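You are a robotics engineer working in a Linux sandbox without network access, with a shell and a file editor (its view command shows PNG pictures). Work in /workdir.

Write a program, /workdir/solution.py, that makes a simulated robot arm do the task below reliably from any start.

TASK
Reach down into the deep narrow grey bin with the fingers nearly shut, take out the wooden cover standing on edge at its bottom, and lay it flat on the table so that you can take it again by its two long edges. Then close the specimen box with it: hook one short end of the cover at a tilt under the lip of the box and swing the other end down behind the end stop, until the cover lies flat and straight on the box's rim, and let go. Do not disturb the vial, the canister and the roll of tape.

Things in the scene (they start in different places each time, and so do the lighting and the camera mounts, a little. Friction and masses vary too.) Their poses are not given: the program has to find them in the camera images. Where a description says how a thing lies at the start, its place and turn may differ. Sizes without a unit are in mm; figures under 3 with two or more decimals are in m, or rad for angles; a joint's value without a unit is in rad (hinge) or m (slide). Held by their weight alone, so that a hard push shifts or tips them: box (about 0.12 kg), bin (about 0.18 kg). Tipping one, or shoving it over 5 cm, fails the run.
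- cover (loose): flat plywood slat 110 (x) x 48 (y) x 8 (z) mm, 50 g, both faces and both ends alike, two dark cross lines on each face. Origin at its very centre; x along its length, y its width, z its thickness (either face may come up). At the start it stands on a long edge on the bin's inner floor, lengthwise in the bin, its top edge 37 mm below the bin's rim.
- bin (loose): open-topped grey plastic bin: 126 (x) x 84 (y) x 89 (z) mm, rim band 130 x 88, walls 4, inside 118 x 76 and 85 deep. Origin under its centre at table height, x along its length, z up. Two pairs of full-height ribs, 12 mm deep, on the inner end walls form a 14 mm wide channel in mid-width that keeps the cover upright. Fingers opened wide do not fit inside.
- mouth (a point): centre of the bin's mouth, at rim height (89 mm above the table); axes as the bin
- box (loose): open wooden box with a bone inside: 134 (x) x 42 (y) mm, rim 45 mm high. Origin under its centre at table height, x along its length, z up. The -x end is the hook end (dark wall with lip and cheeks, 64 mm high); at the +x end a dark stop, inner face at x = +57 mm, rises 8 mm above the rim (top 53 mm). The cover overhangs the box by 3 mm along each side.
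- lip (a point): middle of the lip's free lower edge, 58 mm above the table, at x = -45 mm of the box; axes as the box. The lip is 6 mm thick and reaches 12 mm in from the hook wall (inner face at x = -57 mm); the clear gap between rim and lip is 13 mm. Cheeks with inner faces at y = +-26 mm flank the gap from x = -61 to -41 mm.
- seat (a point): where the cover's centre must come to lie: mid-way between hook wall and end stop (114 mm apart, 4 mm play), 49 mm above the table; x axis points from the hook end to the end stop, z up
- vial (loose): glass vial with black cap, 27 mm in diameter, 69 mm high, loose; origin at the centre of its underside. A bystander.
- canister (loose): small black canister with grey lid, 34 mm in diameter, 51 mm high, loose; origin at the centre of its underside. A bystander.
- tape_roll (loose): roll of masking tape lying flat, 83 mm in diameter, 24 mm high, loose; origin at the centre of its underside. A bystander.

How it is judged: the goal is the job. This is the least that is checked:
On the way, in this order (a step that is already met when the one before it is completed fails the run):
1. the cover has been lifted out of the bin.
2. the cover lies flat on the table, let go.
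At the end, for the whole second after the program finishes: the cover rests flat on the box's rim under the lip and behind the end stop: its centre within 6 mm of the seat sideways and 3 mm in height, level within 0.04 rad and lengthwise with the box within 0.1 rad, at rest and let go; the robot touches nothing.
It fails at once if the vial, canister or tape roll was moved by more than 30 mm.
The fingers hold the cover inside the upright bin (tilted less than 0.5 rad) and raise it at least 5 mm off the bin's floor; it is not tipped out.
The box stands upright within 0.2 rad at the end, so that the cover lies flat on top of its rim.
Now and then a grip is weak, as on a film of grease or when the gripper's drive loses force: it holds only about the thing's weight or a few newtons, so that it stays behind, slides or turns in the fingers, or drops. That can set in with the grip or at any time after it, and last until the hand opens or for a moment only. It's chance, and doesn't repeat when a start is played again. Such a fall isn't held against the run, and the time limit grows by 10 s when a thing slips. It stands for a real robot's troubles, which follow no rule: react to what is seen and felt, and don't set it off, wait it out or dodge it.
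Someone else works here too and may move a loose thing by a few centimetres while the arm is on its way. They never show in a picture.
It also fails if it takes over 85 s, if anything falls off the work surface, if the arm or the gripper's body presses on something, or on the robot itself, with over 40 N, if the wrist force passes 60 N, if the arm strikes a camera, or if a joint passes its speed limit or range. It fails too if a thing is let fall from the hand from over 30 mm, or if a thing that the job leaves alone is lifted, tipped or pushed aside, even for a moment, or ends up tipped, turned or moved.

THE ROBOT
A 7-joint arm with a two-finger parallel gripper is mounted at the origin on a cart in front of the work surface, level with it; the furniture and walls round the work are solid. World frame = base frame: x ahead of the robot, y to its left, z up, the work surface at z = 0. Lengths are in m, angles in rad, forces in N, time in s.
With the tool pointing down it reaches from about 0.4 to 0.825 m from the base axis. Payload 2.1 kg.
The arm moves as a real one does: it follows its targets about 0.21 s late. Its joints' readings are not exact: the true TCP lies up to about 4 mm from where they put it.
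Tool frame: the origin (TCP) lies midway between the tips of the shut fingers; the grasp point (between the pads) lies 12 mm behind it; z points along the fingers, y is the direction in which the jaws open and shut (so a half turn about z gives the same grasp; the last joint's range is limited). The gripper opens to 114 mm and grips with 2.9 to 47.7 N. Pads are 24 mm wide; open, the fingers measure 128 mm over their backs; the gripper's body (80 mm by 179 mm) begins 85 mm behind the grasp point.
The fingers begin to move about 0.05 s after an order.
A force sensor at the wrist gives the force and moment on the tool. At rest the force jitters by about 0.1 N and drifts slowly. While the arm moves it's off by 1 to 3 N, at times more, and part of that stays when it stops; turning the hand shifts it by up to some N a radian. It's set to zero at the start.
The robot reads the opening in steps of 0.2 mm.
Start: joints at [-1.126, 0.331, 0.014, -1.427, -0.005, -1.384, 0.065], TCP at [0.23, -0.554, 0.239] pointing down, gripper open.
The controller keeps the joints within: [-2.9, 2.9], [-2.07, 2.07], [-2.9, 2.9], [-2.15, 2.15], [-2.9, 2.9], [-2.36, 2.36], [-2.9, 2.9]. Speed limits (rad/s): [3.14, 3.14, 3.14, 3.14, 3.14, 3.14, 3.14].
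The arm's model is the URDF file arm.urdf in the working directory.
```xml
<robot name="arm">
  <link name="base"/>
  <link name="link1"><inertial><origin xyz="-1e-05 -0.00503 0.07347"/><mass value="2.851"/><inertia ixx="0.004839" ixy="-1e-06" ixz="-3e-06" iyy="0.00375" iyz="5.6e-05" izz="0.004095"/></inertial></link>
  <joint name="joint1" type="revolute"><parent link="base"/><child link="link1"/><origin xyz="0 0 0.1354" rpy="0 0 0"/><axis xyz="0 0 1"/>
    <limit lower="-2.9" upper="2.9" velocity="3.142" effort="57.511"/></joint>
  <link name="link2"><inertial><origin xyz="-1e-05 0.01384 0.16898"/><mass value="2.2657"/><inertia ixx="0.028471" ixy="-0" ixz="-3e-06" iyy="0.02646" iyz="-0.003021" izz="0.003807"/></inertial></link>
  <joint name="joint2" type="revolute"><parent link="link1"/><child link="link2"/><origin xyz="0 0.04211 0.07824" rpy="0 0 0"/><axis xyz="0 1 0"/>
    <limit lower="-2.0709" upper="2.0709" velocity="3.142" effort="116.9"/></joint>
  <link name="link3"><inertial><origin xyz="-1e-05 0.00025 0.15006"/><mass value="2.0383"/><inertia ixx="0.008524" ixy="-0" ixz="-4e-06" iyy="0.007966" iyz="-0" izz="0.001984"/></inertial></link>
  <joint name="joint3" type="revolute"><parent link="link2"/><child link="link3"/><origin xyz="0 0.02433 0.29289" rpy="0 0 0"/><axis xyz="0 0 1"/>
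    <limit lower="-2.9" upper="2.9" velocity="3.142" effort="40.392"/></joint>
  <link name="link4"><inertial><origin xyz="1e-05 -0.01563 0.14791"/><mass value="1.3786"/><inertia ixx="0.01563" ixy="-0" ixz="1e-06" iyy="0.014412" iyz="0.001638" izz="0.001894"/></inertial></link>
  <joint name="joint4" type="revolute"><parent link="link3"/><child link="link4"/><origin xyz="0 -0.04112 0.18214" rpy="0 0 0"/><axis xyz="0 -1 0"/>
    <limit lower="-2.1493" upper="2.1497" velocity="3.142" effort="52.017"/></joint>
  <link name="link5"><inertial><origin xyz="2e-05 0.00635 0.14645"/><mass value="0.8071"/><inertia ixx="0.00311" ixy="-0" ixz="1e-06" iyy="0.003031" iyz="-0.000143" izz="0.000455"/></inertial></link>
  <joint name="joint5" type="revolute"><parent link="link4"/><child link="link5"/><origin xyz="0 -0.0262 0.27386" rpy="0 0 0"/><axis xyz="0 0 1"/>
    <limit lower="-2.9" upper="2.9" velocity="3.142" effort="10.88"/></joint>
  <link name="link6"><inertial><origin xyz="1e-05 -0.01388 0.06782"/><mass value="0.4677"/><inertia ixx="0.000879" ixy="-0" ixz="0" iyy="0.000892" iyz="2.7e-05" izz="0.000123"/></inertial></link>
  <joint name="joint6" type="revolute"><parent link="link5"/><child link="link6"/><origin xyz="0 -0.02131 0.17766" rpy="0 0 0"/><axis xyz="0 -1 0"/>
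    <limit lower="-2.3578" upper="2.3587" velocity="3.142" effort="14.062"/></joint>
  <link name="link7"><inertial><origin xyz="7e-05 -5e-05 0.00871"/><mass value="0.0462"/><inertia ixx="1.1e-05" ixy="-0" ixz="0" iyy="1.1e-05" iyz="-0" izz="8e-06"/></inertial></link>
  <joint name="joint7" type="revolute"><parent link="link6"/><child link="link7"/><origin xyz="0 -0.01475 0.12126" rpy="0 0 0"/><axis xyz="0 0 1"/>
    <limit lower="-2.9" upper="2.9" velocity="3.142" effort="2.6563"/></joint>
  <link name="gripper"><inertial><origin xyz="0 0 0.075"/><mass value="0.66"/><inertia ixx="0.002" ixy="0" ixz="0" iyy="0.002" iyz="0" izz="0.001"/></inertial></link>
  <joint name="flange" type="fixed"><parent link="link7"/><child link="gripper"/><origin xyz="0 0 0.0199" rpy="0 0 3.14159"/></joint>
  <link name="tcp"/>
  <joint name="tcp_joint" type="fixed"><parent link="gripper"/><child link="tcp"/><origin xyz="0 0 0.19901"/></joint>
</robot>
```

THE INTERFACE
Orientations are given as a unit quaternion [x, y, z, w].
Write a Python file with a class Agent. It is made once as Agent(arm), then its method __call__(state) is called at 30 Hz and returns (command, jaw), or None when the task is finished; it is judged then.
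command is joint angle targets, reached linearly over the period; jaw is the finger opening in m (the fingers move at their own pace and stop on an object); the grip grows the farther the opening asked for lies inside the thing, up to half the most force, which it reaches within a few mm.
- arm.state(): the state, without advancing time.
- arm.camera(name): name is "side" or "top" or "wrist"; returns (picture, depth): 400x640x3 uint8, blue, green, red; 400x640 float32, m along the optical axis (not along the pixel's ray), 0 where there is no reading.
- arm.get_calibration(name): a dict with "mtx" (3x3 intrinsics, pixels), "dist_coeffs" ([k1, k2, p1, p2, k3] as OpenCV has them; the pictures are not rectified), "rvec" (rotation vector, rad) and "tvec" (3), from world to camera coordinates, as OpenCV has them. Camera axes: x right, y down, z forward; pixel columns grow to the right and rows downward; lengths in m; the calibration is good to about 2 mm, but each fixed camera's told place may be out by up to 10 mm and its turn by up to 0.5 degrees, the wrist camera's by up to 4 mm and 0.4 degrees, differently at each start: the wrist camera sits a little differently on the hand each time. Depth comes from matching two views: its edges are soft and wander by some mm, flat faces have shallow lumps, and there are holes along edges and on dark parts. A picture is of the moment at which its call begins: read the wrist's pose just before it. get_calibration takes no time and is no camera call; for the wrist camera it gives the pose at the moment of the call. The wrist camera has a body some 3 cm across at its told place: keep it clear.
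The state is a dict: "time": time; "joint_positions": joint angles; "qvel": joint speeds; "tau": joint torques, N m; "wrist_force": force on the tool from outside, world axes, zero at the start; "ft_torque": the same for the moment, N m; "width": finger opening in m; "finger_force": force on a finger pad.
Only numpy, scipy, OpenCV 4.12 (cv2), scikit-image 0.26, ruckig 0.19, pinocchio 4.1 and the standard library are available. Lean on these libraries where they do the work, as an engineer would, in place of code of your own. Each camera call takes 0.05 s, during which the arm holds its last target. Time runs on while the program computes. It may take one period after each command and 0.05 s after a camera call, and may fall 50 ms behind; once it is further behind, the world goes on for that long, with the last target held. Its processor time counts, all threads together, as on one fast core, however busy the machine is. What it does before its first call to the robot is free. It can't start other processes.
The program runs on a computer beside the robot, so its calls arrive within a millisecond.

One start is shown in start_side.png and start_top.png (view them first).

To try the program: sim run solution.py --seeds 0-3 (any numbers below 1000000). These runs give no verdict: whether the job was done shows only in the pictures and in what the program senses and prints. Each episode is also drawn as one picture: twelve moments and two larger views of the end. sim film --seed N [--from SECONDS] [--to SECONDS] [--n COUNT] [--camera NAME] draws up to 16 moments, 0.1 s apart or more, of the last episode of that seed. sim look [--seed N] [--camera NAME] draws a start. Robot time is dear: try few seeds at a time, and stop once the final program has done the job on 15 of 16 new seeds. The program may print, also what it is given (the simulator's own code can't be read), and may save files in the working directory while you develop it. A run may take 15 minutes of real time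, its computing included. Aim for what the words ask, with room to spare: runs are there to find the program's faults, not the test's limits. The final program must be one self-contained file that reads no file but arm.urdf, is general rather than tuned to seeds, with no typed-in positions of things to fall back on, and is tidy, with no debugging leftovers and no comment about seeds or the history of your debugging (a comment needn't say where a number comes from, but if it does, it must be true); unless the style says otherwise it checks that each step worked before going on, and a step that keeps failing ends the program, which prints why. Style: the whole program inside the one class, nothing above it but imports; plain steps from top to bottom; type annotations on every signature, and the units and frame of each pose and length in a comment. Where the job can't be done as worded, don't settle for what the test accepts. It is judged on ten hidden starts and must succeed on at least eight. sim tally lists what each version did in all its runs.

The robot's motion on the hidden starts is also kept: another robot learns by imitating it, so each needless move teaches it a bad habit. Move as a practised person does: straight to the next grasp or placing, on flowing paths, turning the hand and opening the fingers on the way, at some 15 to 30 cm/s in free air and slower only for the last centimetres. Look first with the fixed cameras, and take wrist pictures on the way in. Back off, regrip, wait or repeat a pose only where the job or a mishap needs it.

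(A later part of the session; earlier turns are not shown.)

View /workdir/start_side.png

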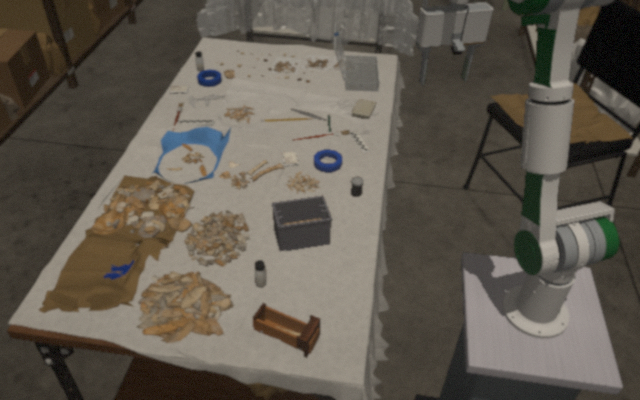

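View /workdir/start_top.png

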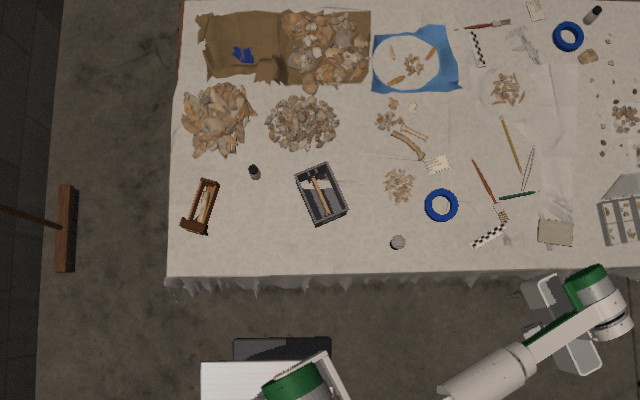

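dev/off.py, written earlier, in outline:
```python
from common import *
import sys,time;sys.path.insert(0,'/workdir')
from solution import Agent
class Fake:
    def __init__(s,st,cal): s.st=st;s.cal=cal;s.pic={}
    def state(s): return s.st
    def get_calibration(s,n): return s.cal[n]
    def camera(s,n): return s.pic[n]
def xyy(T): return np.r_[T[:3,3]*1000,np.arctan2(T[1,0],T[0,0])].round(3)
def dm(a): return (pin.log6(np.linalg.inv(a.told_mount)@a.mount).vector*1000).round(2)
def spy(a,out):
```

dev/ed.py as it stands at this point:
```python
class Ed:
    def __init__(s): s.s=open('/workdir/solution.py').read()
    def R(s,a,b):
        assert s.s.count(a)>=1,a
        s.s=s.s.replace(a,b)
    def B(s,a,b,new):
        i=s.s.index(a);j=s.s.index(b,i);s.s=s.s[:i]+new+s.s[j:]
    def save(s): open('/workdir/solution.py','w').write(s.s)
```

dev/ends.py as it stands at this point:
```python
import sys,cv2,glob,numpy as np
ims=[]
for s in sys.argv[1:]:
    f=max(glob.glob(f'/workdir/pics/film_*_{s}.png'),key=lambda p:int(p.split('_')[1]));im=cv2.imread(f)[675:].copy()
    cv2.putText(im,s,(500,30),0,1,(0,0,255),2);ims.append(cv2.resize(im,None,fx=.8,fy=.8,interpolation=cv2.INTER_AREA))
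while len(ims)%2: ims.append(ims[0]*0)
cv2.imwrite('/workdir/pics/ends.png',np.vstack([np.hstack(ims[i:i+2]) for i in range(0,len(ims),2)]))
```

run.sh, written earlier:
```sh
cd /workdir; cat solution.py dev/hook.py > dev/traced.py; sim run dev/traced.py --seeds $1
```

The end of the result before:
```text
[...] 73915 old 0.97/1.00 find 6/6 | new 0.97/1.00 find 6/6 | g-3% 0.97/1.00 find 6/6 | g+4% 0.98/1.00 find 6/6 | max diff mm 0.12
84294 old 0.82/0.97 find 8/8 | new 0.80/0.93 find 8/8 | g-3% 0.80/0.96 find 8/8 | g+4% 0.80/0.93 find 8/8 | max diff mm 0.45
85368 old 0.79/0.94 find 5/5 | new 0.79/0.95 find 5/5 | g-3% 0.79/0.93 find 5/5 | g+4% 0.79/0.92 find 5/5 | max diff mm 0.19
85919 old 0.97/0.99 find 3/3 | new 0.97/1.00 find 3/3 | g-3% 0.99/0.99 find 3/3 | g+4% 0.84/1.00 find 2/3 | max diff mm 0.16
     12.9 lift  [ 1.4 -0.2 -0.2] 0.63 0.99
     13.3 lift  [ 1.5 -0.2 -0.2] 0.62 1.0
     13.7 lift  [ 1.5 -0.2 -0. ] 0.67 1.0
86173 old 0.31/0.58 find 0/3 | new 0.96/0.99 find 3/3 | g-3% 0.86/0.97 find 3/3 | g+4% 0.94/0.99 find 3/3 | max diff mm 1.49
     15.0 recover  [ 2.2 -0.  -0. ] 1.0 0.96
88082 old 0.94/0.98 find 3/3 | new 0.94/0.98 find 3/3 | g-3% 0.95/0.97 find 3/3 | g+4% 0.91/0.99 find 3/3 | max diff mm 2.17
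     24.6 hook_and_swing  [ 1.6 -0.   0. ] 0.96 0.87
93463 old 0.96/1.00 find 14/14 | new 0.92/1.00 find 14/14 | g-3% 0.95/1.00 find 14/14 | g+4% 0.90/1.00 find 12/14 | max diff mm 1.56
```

```bash
cd /workdir && cat > dev/colev2.py <<'E'
from off import *
import v10
def mk(lo,span):
    def f(c):
        b,g,r=c[...,0],c[...,1],c[...,2];w=(r-b)/(r+.02);y=(g-b)/np.maximum(r-b,.01)
        return np.clip((w-.08)/.08,0,1)*np.clip((y-.36*w+.31*g-lo)/span,0,1)
    return f
V={'old':v10.Agent.woodiness,'34/10':mk(.34,.1),'35/15':mk(.35,.15),'34/20':mk(.34,.2),'37/15':mk(.37,.15)}
for f in sorted(glob.glob('data/r?????.pkl')):
    tag=f[6:11];log,pics,ev=load(tag)
    T=[t for t,n in ev if n=='hook_and_swing']
    if not T: continue
    w=[p for p in pics if p['n']=='wrist'];arm=Fake(w[0]['s'],{'wrist':w[0]['c']});a=Agent(arm);H={k:[] for k in V};Q={k:[] for k in V};held={}
    for p in w:
        A=p['after']
        if A['held'] is None or p['s']['time']<T[-1]-1.5 or abs(A['held'][1,2])>.7: continue
        arm.st=a.state=p['s'];arm.cal['wrist']=p['c'];arm.pic['wrist']=(p['im'],p['z']);a.mount=p['mount'];a.held=A['held'];a.jaw=p['s']['width'];a.bin,a.box=A['bin'],A['box'];v=a.look('wrist')
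        for k,wood in V.items():
            a.woodiness=wood;a.held=held.get(k,A['held']);o=[];a.fit=Agent.fit.__get__(a);spy(a,o);a.track_held(v);held[k]=a.held;H[k].append(a.held[0,3]*1000);Q[k].append(o[0][1])
    print(tag)
    for k in V: print('   ',k.ljust(6),np.round(H[k],1),np.round(Q[k],2))
E
OPENBLAS_NUM_THREADS=1 python3 dev/colev2.py
```

```text
00485
    old    [-0.8 -0.8 -1.1 -0.9 -1.  -1.  -1. ] [1.   0.97 0.97 1.   1.   0.97 0.95]
    34/10  [-0.8 -0.8 -1.1 -0.9 -0.9 -1.  -1.1] [1.   0.94 0.98 1.   1.   0.97 0.95]
    35/15  [-0.8 -0.8 -1.1 -0.9 -0.9 -1.  -1.1] [1.   0.96 0.96 1.   1.   0.97 0.95]
    34/20  [-0.8 -0.8 -1.1 -0.9 -0.9 -1.  -1.1] [1.   0.96 0.96 1.   1.   0.97 0.95]
    37/15  [-0.8 -0.8 -1.1 -0.9 -0.9 -1.  -1.1] [1.   0.96 0.96 1.   1.   0.97 0.95]
12377
    old    [-0.8 -0.7 -0.7 -0.7 -0.7 -1.6 -1.6] [1.   0.94 1.   0.99 1.   0.97 0.98]
    34/10  [-0.8 -0.7 -0.7 -0.7 -0.7 -0.8 -0.7] [1.   0.9  1.   0.98 0.99 0.83 0.88]
    35/15  [-0.8 -0.7 -0.7 -0.7 -0.7 -0.9 -1. ] [1.   0.93 1.   0.99 1.   0.9  0.95]
    34/20  [-0.8 -0.7 -0.7 -0.7 -0.7 -1.  -1.5] [1.   0.94 1.   0.99 1.   0.92 0.93]
    37/15  [-0.8 -0.7 -0.7 -0.7 -0.7 -1.  -1.5] [1.   0.94 1.   0.99 1.   0.94 0.95]
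38386
    old    [-0.7 -0.4 -0.8 -0.8 -1.6 -1.3] [0.96 0.9  1.   1.   0.99 1.  ]
    34/10  [-0.6 -0.3 -0.8 -0.8 -1.4 -1.4] [0.95 0.91 0.99 1.   0.98 0.99]
    35/15  [-0.6 -0.4 -0.8 -0.8 -1.6 -1.6] [0.95 0.91 1.   1.   0.98 0.97]
    34/20  [-0.7 -0.4 -0.8 -0.8 -1.6 -1.6] [0.95 0.9  1.   1.   0.99 0.99]
    37/15  [-0.7 -0.4 -0.8 -0.8 -1.6 -1.6] [0.95 0.9  1.   1.   1.   0.99]
55919
    old    [-0.6 -0.5 -0.5 -0.6 -0.7 -1. ] [1.   0.82 1.   1.   0.97 0.95]
    34/10  [-0.6 -0.5 -0.5 -0.6 -0.8 -1.2] [1.   0.8  1.   1.   0.94 0.95]
    35/15  [-0.6 -0.5 -0.5 -0.6 -0.7 -1.3] [1.   0.85 1.   1.   0.97 0.97]
    34/20  [-0.6 -0.5 -0.5 -0.6 -0.7 -1.3] [1.   0.84 1.   1.   0.96 0.99]
    37/15  [-0.6 -0.5 -0.5 -0.6 -0.7 -1.4] [1.   0.95 1.   1.   0.94 0.98]
68668
    old    [-1.7 -0.5 -0.5 -1.5 -1.5 -1.5 -1.5] [0.88 0.96 0.87 0.77 0.81 1.   1.  ]
    34/10  [-0.4 -0.4 -0.3 -0.4 -0.4 -1.4 -1.4] [0.96 1.   0.95 0.79 0.86 0.96 0.98]
    35/15  [-0.4 -0.4 -0.4 -0.4 -0.4 -1.4 -1.4] [0.96 1.   0.96 0.79 0.82 0.98 1.  ]
    34/20  [-0.5 -0.4 -0.4 -0.5 -0.5 -1.4 -1.4] [0.96 1.   0.96 0.79 0.79 0.97 0.99]
    37/15  [-0.5 -0.4 -0.4 -0.5 -0.5 -1.4 -1.4] [0.96 1.   0.96 0.79 0.78 0.98 1.  ]
73915
    old    [-0.3 -0.3 -0.2 -0.2 -0.3 -1.2] [1.   0.99 1.   1.   1.   0.95]
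    34/10  [-0.3 -0.3 -0.2 -0.2 -0.3 -1.2] [1.   0.99 1.   1.   1.   0.97]
    35/15  [-0.3 -0.3 -0.2 -0.2 -0.3 -1.2] [1.   0.99 1.   1.   1.   0.94]
    34/20  [-0.3 -0.3 -0.2 -0.2 -0.3 -1.2] [1.   0.99 1.   1.   1.   0.95]
    37/15  [-0.3 -0.3 -0.2 -0.2 -0.3 -1.3] [1.   0.99 1.   1.   1.   0.95]
84294
    old    [-1.6 -0.7 -0.7 -1.6 -0.7 -1.5 -1.5] [0.9  0.92 0.79 0.74 0.79 0.98 1.  ]
    34/10  [-1.2 -0.7 -0.6 -0.7 -0.7 -1.4 -1.5] [0.9  0.91 0.79 0.81 0.79 1.   1.  ]
    35/15  [-1.1 -0.7 -0.6 -0.7 -0.7 -1.5 -1.6] [0.9  0.91 0.78 0.8  0.79 0.98 1.  ]
    34/20  [-1.2 -0.7 -0.7 -0.7 -0.7 -1.5 -1.6] [0.9  0.92 0.78 0.79 0.79 0.97 1.  ]
    37/15  [-1.1 -0.7 -0.7 -0.7 -0.7 -1.5 -1.6] [0.9  0.92 0.78 0.79 0.79 0.97 0.99]
85368
    old    [-1.1 -1.  -1.1 -1.2 -1.2 -1.7 -1.9] [0.79 0.77 0.8  0.82 0.81 1.   0.98]
    34/10  [-1.1 -1.  -1.2 -1.2 -1.1 -1.8 -1.8] [0.79 0.79 0.8  0.84 0.81 0.99 0.98]
    35/15  [-1.1 -1.  -1.2 -1.1 -1.2 -1.8 -1.8] [0.79 0.79 0.8  0.83 0.81 0.99 0.99]
    34/20  [-1.1 -1.  -1.2 -1.1 -1.2 -1.8 -1.8] [0.79 0.79 0.8  0.82 0.81 0.99 0.99]
    37/15  [-1.1 -1.  -1.1 -1.1 -1.2 -1.8 -1.8] [0.79 0.78 0.8  0.82 0.81 1.   0.99]
85919
    old    [0.5 0.5 0.5 0.5 0.4 0.1 0.4] [1. 1. 1. 1. 1. 1. 1.]
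    34/10  [0.5 0.5 0.5 0.5 0.4 0.2 0.4] [1.   1.   1.   1.   0.99 1.   0.96]
    35/15  [0.5 0.5 0.5 0.5 0.4 0.2 0.4] [1.   1.   1.   1.   0.99 1.   0.98]
    34/20  [0.5 0.5 0.5 0.5 0.4 0.2 0.4] [1.   1.   1.   1.   0.99 1.   0.99]
    37/15  [0.5 0.5 0.5 0.5 0.4 0.2 0.4] [1.   1.   1.   1.   0.99 1.   1.  ]
86173
    old    [-0.7 -2.3 -2.3 -2.4 -2.3 -2.3 -2.3] [0.34 0.59 0.65 0.61 0.67 0.79 0.85]
    34/10  [-0.9 -1.  -0.9 -0.9 -0.9 -0.8 -1.9] [0.99 0.97 1.   1.   1.   0.99 0.97]
    35/15  [-1.  -1.  -0.9 -0.9 -0.9 -2.  -2. ] [0.97 0.97 1.   1.   1.   0.96 0.98]
    34/20  [-1. -1. -1. -1. -1. -2. -2.] [0.88 0.89 0.98 1.   0.98 0.97 0.99]
    37/15  [-1.  -1.  -1.  -0.9 -1.  -2.1 -2. ] [0.88 0.92 1.   1.   0.98 0.98 0.99]
88082
    old    [-0.2 -0.2 -0.2 -0.2 -0.4 -1.7] [1.   1.   1.   1.   0.93 1.  ]
    34/10  [-0.2 -0.2 -0.2 -0.2 -0.4 -1.6] [1.   1.   1.   1.   0.93 0.96]
    35/15  [-0.2 -0.2 -0.2 -0.2 -0.4 -1.7] [1.   1.   1.   1.   0.96 1.  ]
    34/20  [-0.2 -0.2 -0.2 -0.2 -0.4 -1.7] [1.   1.   1.   1.   0.93 1.  ]
    37/15  [-0.2 -0.2 -0.2 -0.2 -0.4 -1.7] [1.   1.   1.   1.   0.91 1.  ]
93463
    old    [1.2 1.2 1.2 1.2 1.2 0.2 1.2] [1.   0.96 1.   1.   0.99 0.99 0.94]
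    34/10  [1.2 1.2 1.2 1.2 1.2 0.8 1.8] [1.   0.94 1.   1.   1.   0.82 0.88]
    35/15  [1.2 1.2 1.2 1.2 1.2 0.2 1.4] [1.   0.96 1.   1.   1.   0.95 0.93]
    34/20  [1.2 1.2 1.2 1.2 1.2 0.2 1.3] [1.   0.96 1.   1.   1.   0.97 0.92]
    37/15  [1.2 1.2 1.2 1.2 1.2 0.2 1.1] [1.   0.96 1.   1.   1.   0.96 0.92]
```

```bash
cd /workdir && python3 - <<'E'
import sys;sys.path.insert(0,'dev')
from ed import Ed
e=Ed()
e.R("(self.woodiness(view.colours) > 0.8)","(self.woodiness(view.colours) > 0.5)")
e.R("np.clip((unlike_box - 0.34) / 0.1, 0, 1)","np.clip((unlike_box - 0.35) / 0.15, 0, 1)")
e.save()
E
OPENBLAS_NUM_THREADS=1 python3 dev/colev.py | grep find; python3 -m pyflakes solution.py; awk '{ if (length($0)>120) print FNR": "$0 }' solution.py; bash dev/run.sh 707
```

```text
00485 old 0.96/0.98 find 3/3 | new 0.96/0.99 find 3/3 | g-3% 0.96/0.98 find 3/3 | g+4% 0.96/0.99 find 3/3 | max diff mm 0.11
12377 old 0.95/1.00 find 6/6 | new 0.94/1.00 find 6/6 | g-3% 0.97/1.00 find 6/6 | g+4% 0.80/0.99 find 5/6 | max diff mm 0.24
33801 old 0.88/0.91 find 0/0 | new 0.87/0.91 find 0/0 | g-3% 0.87/0.91 find 0/0 | g+4% 0.87/0.91 find 0/0 | max diff mm 0.1
38386 old 0.96/0.99 find 3/3 | new 0.95/0.97 find 3/3 | g-3% 0.94/0.96 find 3/3 | g+4% 0.96/0.99 find 3/3 | max diff mm 0.43
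55919 old 0.95/1.00 find 6/6 | new 0.94/1.00 find 6/6 | g-3% 0.93/0.99 find 6/6 | g+4% 0.94/0.98 find 6/6 | max diff mm 0.28
68668 old 0.77/0.95 find 3/3 | new 0.86/0.97 find 3/3 | g-3% 0.76/0.91 find 3/3 | g+4% 0.90/0.98 find 3/3 | max diff mm 2.96
73915 old 0.97/1.00 find 6/6 | new 0.97/1.00 find 6/6 | g-3% 0.97/1.00 find 6/6 | g+4% 0.98/1.00 find 6/6 | max diff mm 0.02
84294 old 0.82/0.97 find 8/8 | new 0.80/0.94 find 8/8 | g-3% 0.79/0.92 find 8/8 | g+4% 0.80/0.92 find 8/8 | max diff mm 1.24
85368 old 0.79/0.94 find 5/5 | new 0.79/0.94 find 5/5 | g-3% 0.79/0.92 find 5/5 | g+4% 0.79/0.93 find 5/5 | max diff mm 0.4
85919 old 0.97/0.99 find 3/3 | new 0.97/1.00 find 3/3 | g-3% 0.97/0.99 find 3/3 | g+4% 0.95/1.00 find 2/3 | max diff mm 0.1
86173 old 0.31/0.58 find 0/3 | new 0.92/0.99 find 3/3 | g-3% 0.72/0.86 find 3/3 | g+4% 0.95/0.99 find 3/3 | max diff mm 1.42
88082 old 0.94/0.98 find 3/3 | new 0.95/0.98 find 3/3 | g-3% 0.93/0.97 find 3/3 | g+4% 0.94/0.99 find 3/3 | max diff mm 0.14
93463 old 0.96/1.00 find 14/14 | new 0.95/1.00 find 14/14 | g-3% 0.97/1.00 find 14/14 | g+4% 0.92/1.00 find 12/14 | max diff mm 1.47
seed 707: ran (17.81 s, 0.09 s of it while the program computed)
  peaks (forces smoothed over 0.04 s; joint_speed as a share of its limit): {'wrist_N': 1.64, 'joint_speed': 0.38}
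  printed:
    The box is closed.
    86173 0.0:take_cover 4.8:lay_down 4.8:lift 10.0:take_cover 11.2:carry_to_box 11.2:lift 13.6:hook_and_swing 15.5:let_go
    seat mm [-0.3 -0.6 -0. ] tilt [-0.    -0.008] yaw 0.005 mount [ 0.8  1.8 -0.8 -0.1  0.6  0.5]
seed 707 drawn, picture: /workdir/pics/film_119_707.png
1 run
```

```bash
cd /workdir && md5sum solution.py; sim run solution.py --seeds 800-803 | grep -v drawn; python3 dev/ends.py 800 801 802 803; sim tally | tail -1
```

View /workdir/pics/ends.png

```text
95f114dc2d83d729a55f6501fd521f65  solution.py
seed 800: ran (17.62 s, 0.08 s of it while the program computed)
  peaks (forces smoothed over 0.04 s; joint_speed as a share of its limit): {'wrist_N': 1.87, 'joint_speed': 0.36}; upsets: ['box was moved 15 mm at 1.7 s']
  printed:
    The box is closed.
seed 801: ran (15.88 s, 0.07 s of it while the program computed)
  peaks (forces smoothed over 0.04 s; joint_speed as a share of its limit): {'wrist_N': 1.78, 'joint_speed': 0.67}
  printed:
    The box is closed.
seed 802: ran (17.32 s, 0.08 s of it while the program computed)
  peaks (forces smoothed over 0.04 s; joint_speed as a share of its limit): {'wrist_N': 1.59, 'joint_speed': 0.48}
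  printed:
    The box is closed.
seed 803: ran (18.07 s, 0.07 s of it while the program computed)
  peaks (forces smoothed over 0.04 s; joint_speed as a share of its limit): {'wrist_N': 2.3, 'joint_speed': 0.71}; upsets: ['box was moved 28 mm at 6.1 s']
  printed:
    6.2 s, lay_out: things have shifted at close quarters
    The box is closed.
4 run
version 28, solution.py as it stands: 4 runs, on seeds 800-803; peak wrist force 2 N, highest fall 1 mm, largest shift of a thing to be left alone 0 mm
```

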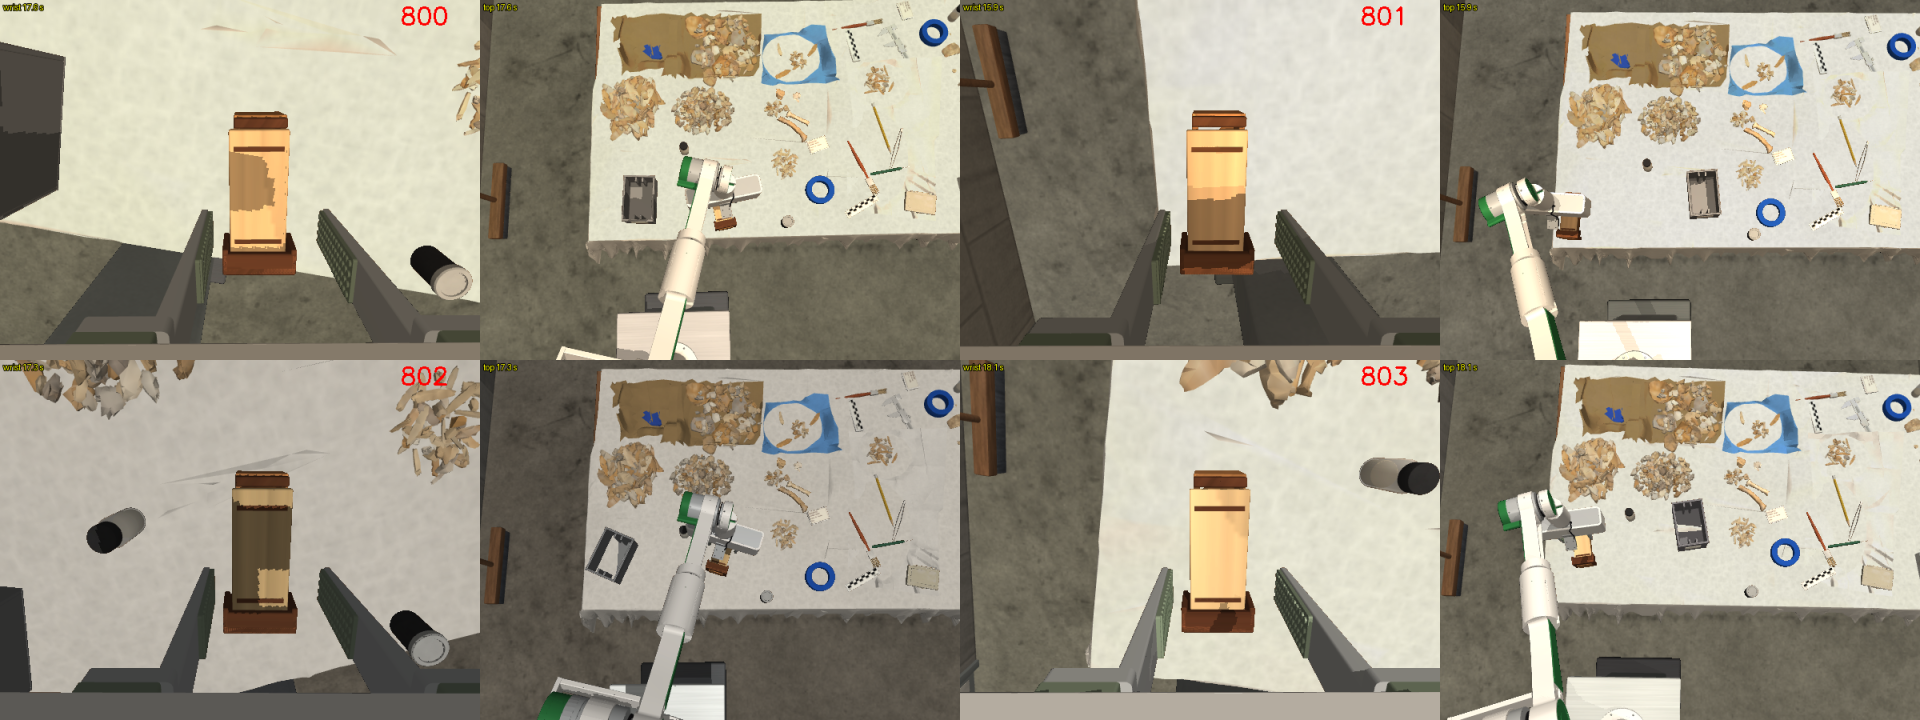

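```bash
cd /workdir && sim run solution.py --seeds 804-807 | grep -v drawn; python3 dev/ends.py 804 805 806 807; sim tally | tail -1
```

View /workdir/pics/ends.png

```text
seed 804: ran (17.22 s, 0.08 s of it while the program computed)
  peaks (forces smoothed over 0.04 s; joint_speed as a share of its limit): {'wrist_N': 1.79, 'joint_speed': 0.45}; upsets: ['box was moved 20 mm at 1.5 s']
  printed:
    The box is closed.
seed 805: ran (17.57 s, 0.08 s of it while the program computed)
  peaks (forces smoothed over 0.04 s; joint_speed as a share of its limit): {'wrist_N': 1.82, 'joint_speed': 0.5}
  printed:
    The box is closed.
seed 806: ran (16.92 s, 0.08 s of it while the program computed)
  peaks (forces smoothed over 0.04 s; joint_speed as a share of its limit): {'wrist_N': 2.17, 'joint_speed': 0.67}
  printed:
    The box is closed.
seed 807: ran (17.82 s, 0.07 s of it while the program computed)
  peaks (forces smoothed over 0.04 s; joint_speed as a share of its limit): {'wrist_N': 2.72, 'joint_speed': 0.58}; upsets: ['box was moved 32 mm at 5.9 s']
  printed:
    6.2 s, lay_out: things have shifted at close quarters
    The box is closed.
4 run
version 28, solution.py as it stands: 8 runs, on seeds 800-807; peak wrist force 3 N, highest fall 1 mm, largest shift of a thing to be left alone 1 mm
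```

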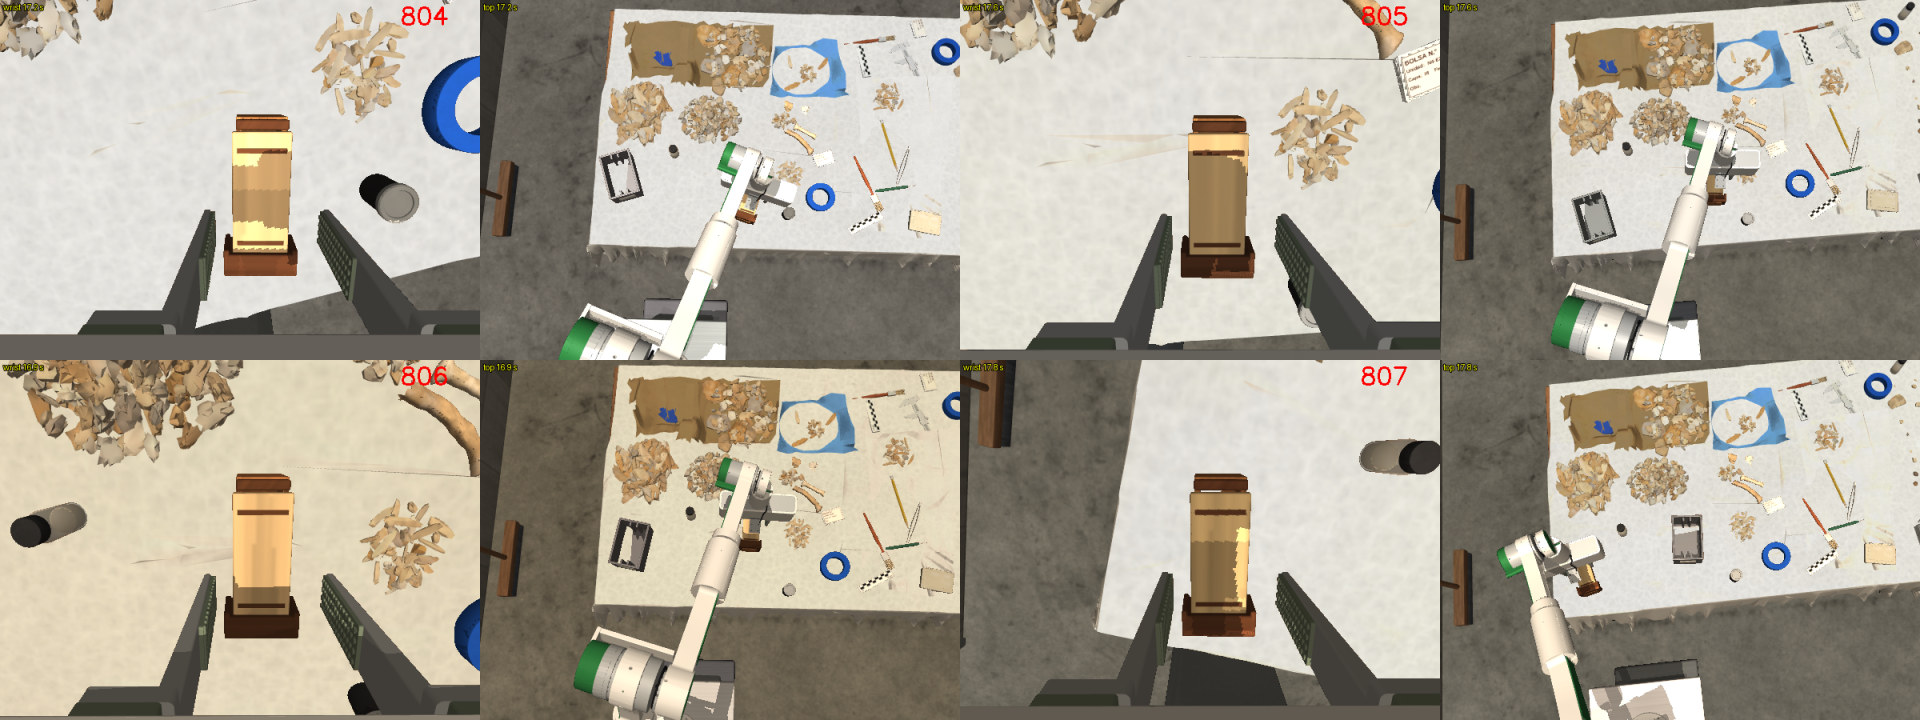

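```bash
cd /workdir && sim run solution.py --seeds 808-811 | grep -v drawn; python3 dev/ends.py 808 809 810 811; sim tally | tail -1
```

View /workdir/pics/ends.png

```text
seed 808: ran (18.3 s)
  peaks (forces smoothed over 0.04 s; joint_speed as a share of its limit): {'wrist_N': 1.55, 'joint_speed': 0.47}; upsets: ['box was moved 28 mm at 1.4 s']
  printed:
    The box is closed.
seed 809: ran (16.08 s, 0.08 s of it while the program computed)
  peaks (forces smoothed over 0.04 s; joint_speed as a share of its limit): {'wrist_N': 1.37, 'joint_speed': 0.55}
  printed:
    The box is closed.
seed 810: ran (16.62 s, 0.07 s of it while the program computed)
  peaks (forces smoothed over 0.04 s; joint_speed as a share of its limit): {'wrist_N': 1.31, 'joint_speed': 0.51}
  printed:
    The box is closed.
seed 811: ran (15.8 s, 0.08 s of it while the program computed)
  peaks (forces smoothed over 0.04 s; joint_speed as a share of its limit): {'wrist_N': 1.87, 'joint_speed': 0.38}
  printed:
    The box is closed.
4 run
version 28, solution.py as it stands: 12 runs, on seeds 800-811; peak wrist force 3 N, highest fall 1 mm, largest shift of a thing to be left alone 1 mm
```

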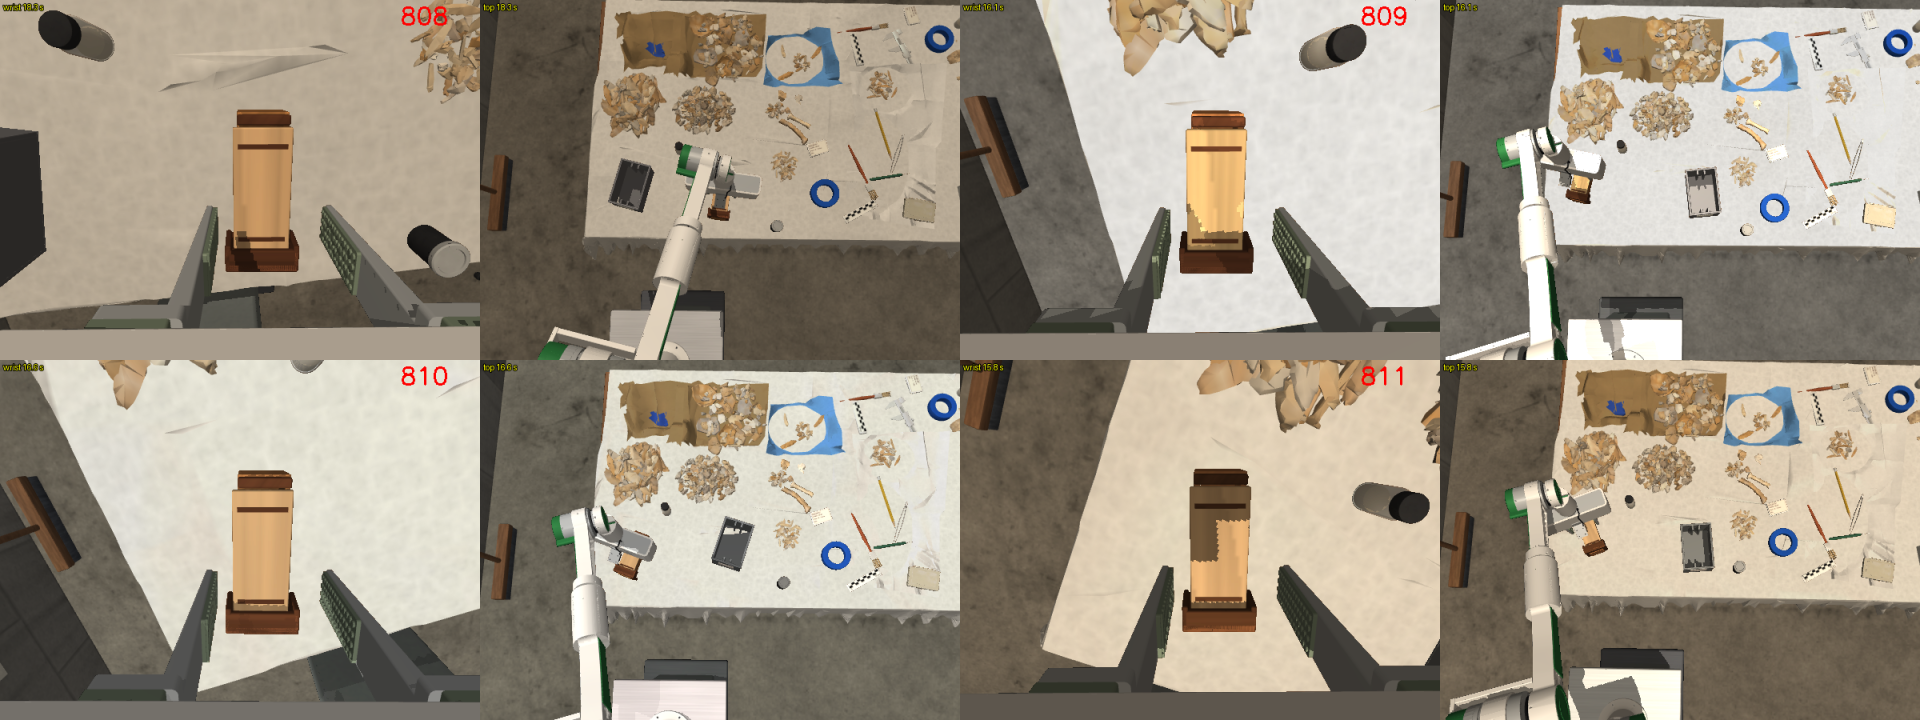

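```bash
cd /workdir && sim run solution.py --seeds 812-815 | grep -v drawn; python3 dev/ends.py 812 813 814 815; sim tally; md5sum solution.py
```

View /workdir/pics/ends.png

```text
seed 812: ran (16.82 s, 0.08 s of it while the program computed)
  peaks (forces smoothed over 0.04 s; joint_speed as a share of its limit): {'wrist_N': 1.58, 'joint_speed': 0.62}
  printed:
    The box is closed.
seed 813: ran (16.14 s, 0.09 s of it while the program computed)
  peaks (forces smoothed over 0.04 s; joint_speed as a share of its limit): {'wrist_N': 1.34, 'joint_speed': 0.51}; upsets: ['box was moved 20 mm at 5.9 s']
  printed:
    The box is closed.
seed 814: ran (17.09 s, 0.09 s of it while the program computed)
  peaks (forces smoothed over 0.04 s; joint_speed as a share of its limit): {'wrist_N': 1.46, 'joint_speed': 0.6}
  printed:
    The box is closed.
seed 815: ran (17.4 s, 0.08 s of it while the program computed)
  peaks (forces smoothed over 0.04 s; joint_speed as a share of its limit): {'wrist_N': 1.66, 'joint_speed': 0.49}
  printed:
    The box is closed.
4 run
versions 1-16: 67 runs
version 17, dev/traced.py: 1 runs, on seeds 408; peak wrist force 5 N, highest fall 1 mm, largest shift of a thing to be left alone 0 mm
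version 18, dev/survey.py: 32 runs, on seeds 500-531; peak wrist force 0 N, highest fall 0 mm, largest shift of a thing to be left alone 0 mm
version 19, dev/traced.py: 1 runs, on seeds 408; peak wrist force 3 N, highest fall 1 mm, largest shift of a thing to be left alone 0 mm
version 20, dev/forced.py: 1 runs, on seeds 408; peak wrist force 2 N, highest fall 1 mm, largest shift of a thing to be left alone 0 mm
version 21, dev/forced.py: 1 runs, on seeds 408; peak wrist force 3 N, highest fall 1 mm, largest shift of a thing to be left alone 0 mm
version 22, solution.py: 4 runs, on seeds 600-603; peak wrist force 3 N, highest fall 1 mm, largest shift of a thing to be left alone 0 mm
version 23, dev/traced.py: 1 runs, on seeds 603; peak wrist force 2 N, highest fall 1 mm, largest shift of a thing to be left alone 0 mm
version 24, dev/traced.py: 1 runs, on seeds 603; peak wrist force 2 N, highest fall 1 mm, largest shift of a thing to be left alone 0 mm
version 25, solution.py: 8 runs, on seeds 700-707; peak wrist force 2 N, highest fall 43 mm, largest shift of a thing to be left alone 1 mm
version 26, dev/traced.py: 1 runs, on seeds 707; peak wrist force 1 N, highest fall 1 mm, largest shift of a thing to be left alone 0 mm
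version 27, dev/traced.py: 1 runs, on seeds 707; peak wrist force 2 N, highest fall 0 mm, largest shift of a thing to be left alone 0 mm
version 28, solution.py as it stands: 16 runs, on seeds 800-815; peak wrist force 3 N, highest fall 1 mm, largest shift of a thing to be left alone 1 mm
95f114dc2d83d729a55f6501fd521f65  solution.py
```

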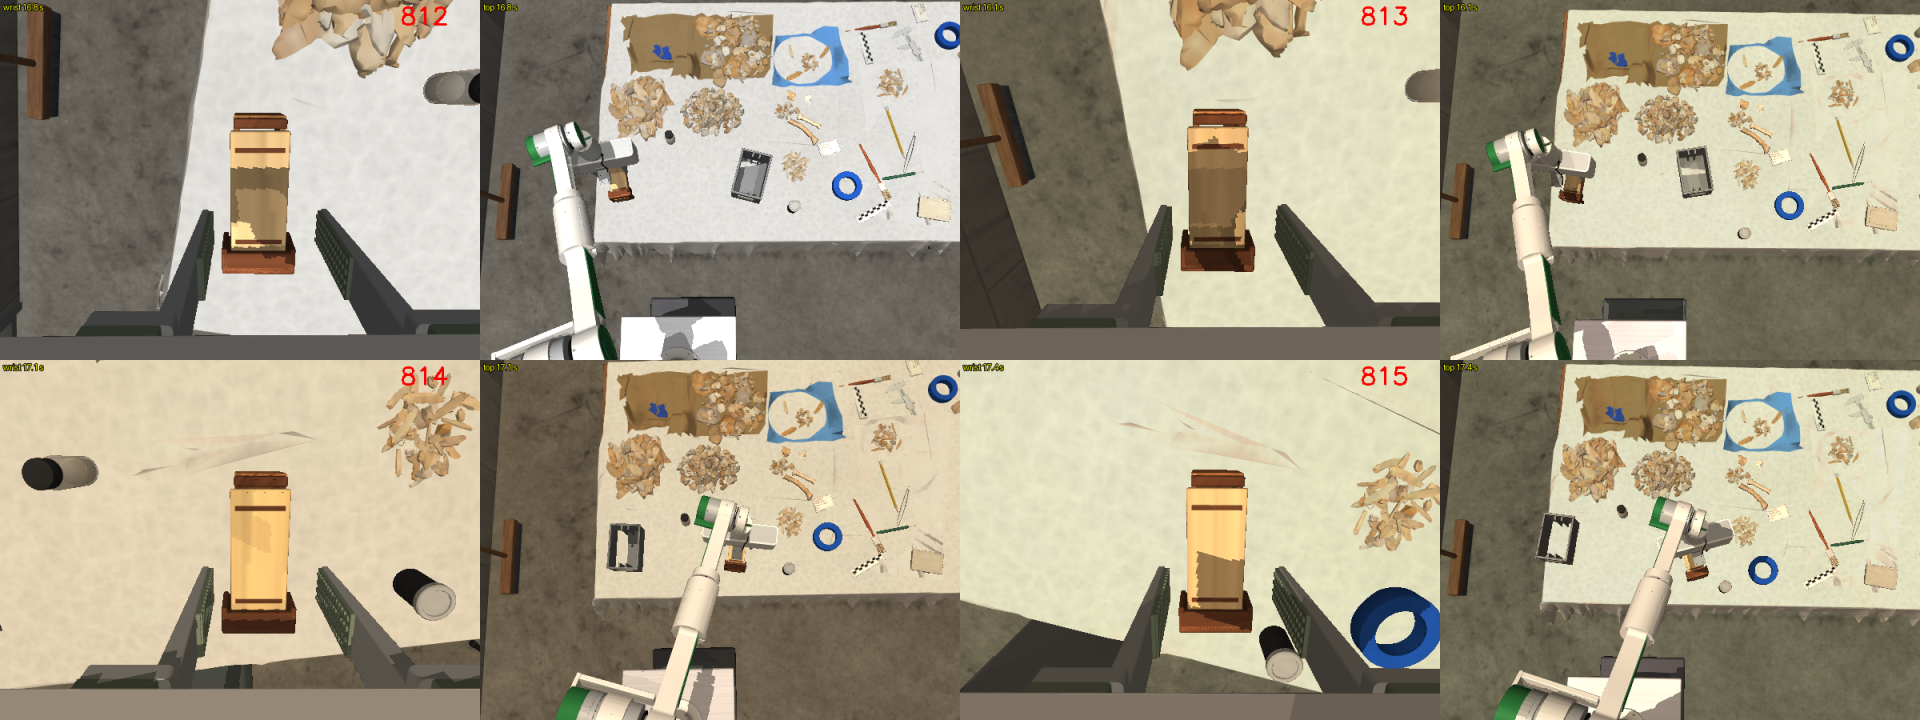

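```bash
cd /workdir && python3 -m pyflakes solution.py; grep -n -i -E 'seed|debug|todo|open\(|pickle|imwrite|print\(' solution.py; python3 - <<'E'
import ast,re
s=open('/workdir/solution.py').read();t=ast.parse(s)
print([type(n).__name__ for n in t.body])
for n in ast.walk(t):
    if isinstance(n,ast.FunctionDef):
        if n.returns is None or any(a.annotation is None for a in n.args.args if a.arg!='self'): print('unannotated',n.name)
        if len(re.findall(r'\b'+n.name+r'\b',s))<2 and not n.name.startswith('__'): print('unused',n.name)
E
wc -l solution.py; sed -n 186,295p solution.py
```

```text
138:            print("The box is closed.")
140:            print(f"Giving up: {trouble}.")
151:                print(f"{self.state['time']:.1f} s, {step.__name__}: {trouble}")
['Import', 'ImportFrom', 'ImportFrom', 'Import', 'Import', 'Import', 'Import', 'ImportFrom', 'ImportFrom', 'ClassDef']
1129 solution.py
        if not self.can_hook():
            yield from self.lay_out()
            yield from self.take_cover()
        if not self.is_under_lip():
            yield from self.carry_to_box()
        yield from self.hook_and_swing()
        yield from self.let_go()
        if not self.is_seated():
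            raise RuntimeError("the cover is not seated")

    def take_cover(self) -> Iterator[None]:
        """Grips the cover: by its faces if it stands, by its long edges if it lies."""
        in_bin = self.is_in_bin()
        from_overhead = in_bin or self.hand()[2, 3] > self.BIN_RIM + 0.03

        def glance(view: SimpleNamespace) -> None:
            self.calibrate(view)
            self.track_box(view)

        def watch(view: SimpleNamespace) -> None:
            self.calibrate(view)
            if in_bin:
                self.track_bin(view)
            else:
                self.track_cover(view)
            self.track_box(view)

        def above() -> np.ndarray:
            grasp = self.cover @ self.choose_grip().pose
            back = (self.OVERHEAD - grasp[2, 3]) / -grasp[2, 2] if from_overhead else 0  # m along the fingers
            return grasp @ self.pose(z=-max(back, 0.035))

        def at_cover() -> np.ndarray:
            grasp = self.cover @ grip.pose
            table = self.table / 2  # m, world z: midway between what the camera and the joint readings make of it
            return self.pose(z=max(table + self.TIP_GAP - grasp[2, 3], 0)) @ grasp

        if self.distance(above()) > 0.25:
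            yield from self.approach(above, glance, self.FAST, near=0.25, every=0.7)
        self.jaw = self.choose_grip().opening
        if not self.is_lined_up():
            yield from self.approach(above, watch, self.FAST, near=0.04 if from_overhead else 0.01)
        if in_bin and not self.bin_found:
            raise RuntimeError("the bin is not where it was")

        grip = self.choose_grip()
        self.jaw = grip.opening
        while abs(self.state["width"] - grip.opening) > 0.02:
            yield from self.tick()
        yield from self.close_in(at_cover, watch, self.MEDIUM if from_overhead else 0.1, near=0.02)
        yield from self.settle(0.002)

        self.jaw = max(grip.size - 0.01, 0.0)
        yield from self.wait_for_fingers()
        if abs(self.state["width"] - grip.size) > 0.002:
            raise RuntimeError("the fingers did not close on the cover")
        self.held = self.square_in_jaws(np.linalg.inv(self.hand()) @ self.cover, grip.size == self.THICKNESS)
        self.grip_width = self.state["width"]

    def lay_down(self) -> Iterator[None]:
        """Carries the cover to a free place, sets it down and lowers it on to its face."""
        pinched = self.is_pinched()
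        self.look("top")
        site, side = self.choose_site()
        lean = self.LEAN if pinched else 0.0

        def set_down() -> np.ndarray:
            # The cover's pose over the site: flat, or leaning with its low edge on the site's border.
            border = self.pose(y=-side * self.WIDTH / 2, z=self.table + 0.0015)
            raised = self.pose(roll=side * (np.pi / 2 - lean) * pinched)
            cover = site @ border @ raised @ self.pose(y=side * self.WIDTH / 2, z=self.THICKNESS / 2)
            tool = self.tool_for(cover, site @ self.pose(roll=-side * lean))
            lowest = self.move(tool, self.hand_points(self.grip_width))[:, 2].min()
            return self.pose(z=max(self.table + 0.002 - lowest, 0)) @ tool

        def above() -> np.ndarray:
            return self.pose(z=height - set_down()[2, 3]) @ set_down()

        def watch(view: SimpleNamespace) -> None:
            nonlocal site, side
            self.track_box_and_cover(view)
            needed = 0.014 if self.goal[2] > height - 0.01 else 0.004  # m; a change is cheap only on the way there
            if self.clearance(self.room(), site[None, :2, 3], self.yaw(site), side) < needed:
                site, side = self.choose_site()

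        height = yield from self.lift(site)  # m, world z of the TCP
        yield from self.approach(above, watch, self.FAST, near=0.05)
        yield from self.close_in(lambda: self.pose(z=0.008) @ set_down(), watch, self.MEDIUM, near=0.02)
        self.aim(set_down(), self.SLOW)
        yield from self.settle(0.0015, until_touch=True)

        site = self.pose(z=self.table) @ site
        self.held = None
        self.cover = site @ self.pose(z=self.THICKNESS / 2)
        self.jaw = self.WIDE_JAW
        if pinched:
            # The cover sinks with the lower finger as the hand opens, then slips off its tip.
            yield from self.pause(0.25)
            self.aim(self.drawn_back(site, side), self.SLOW)
            yield from self.travel(0.001)
        else:
            yield from self.wait_for_fingers()
        self.aim(site @ self.pose(z=0.04) @ self.DOWN, self.MEDIUM)
        yield from self.travel(0.0)
        view = self.look("wrist")
        self.calibrate(view)
        self.track_cover(view)
        self.track_box(view)

    def drawn_back(self, site: np.ndarray, side: int) -> np.ndarray:
```

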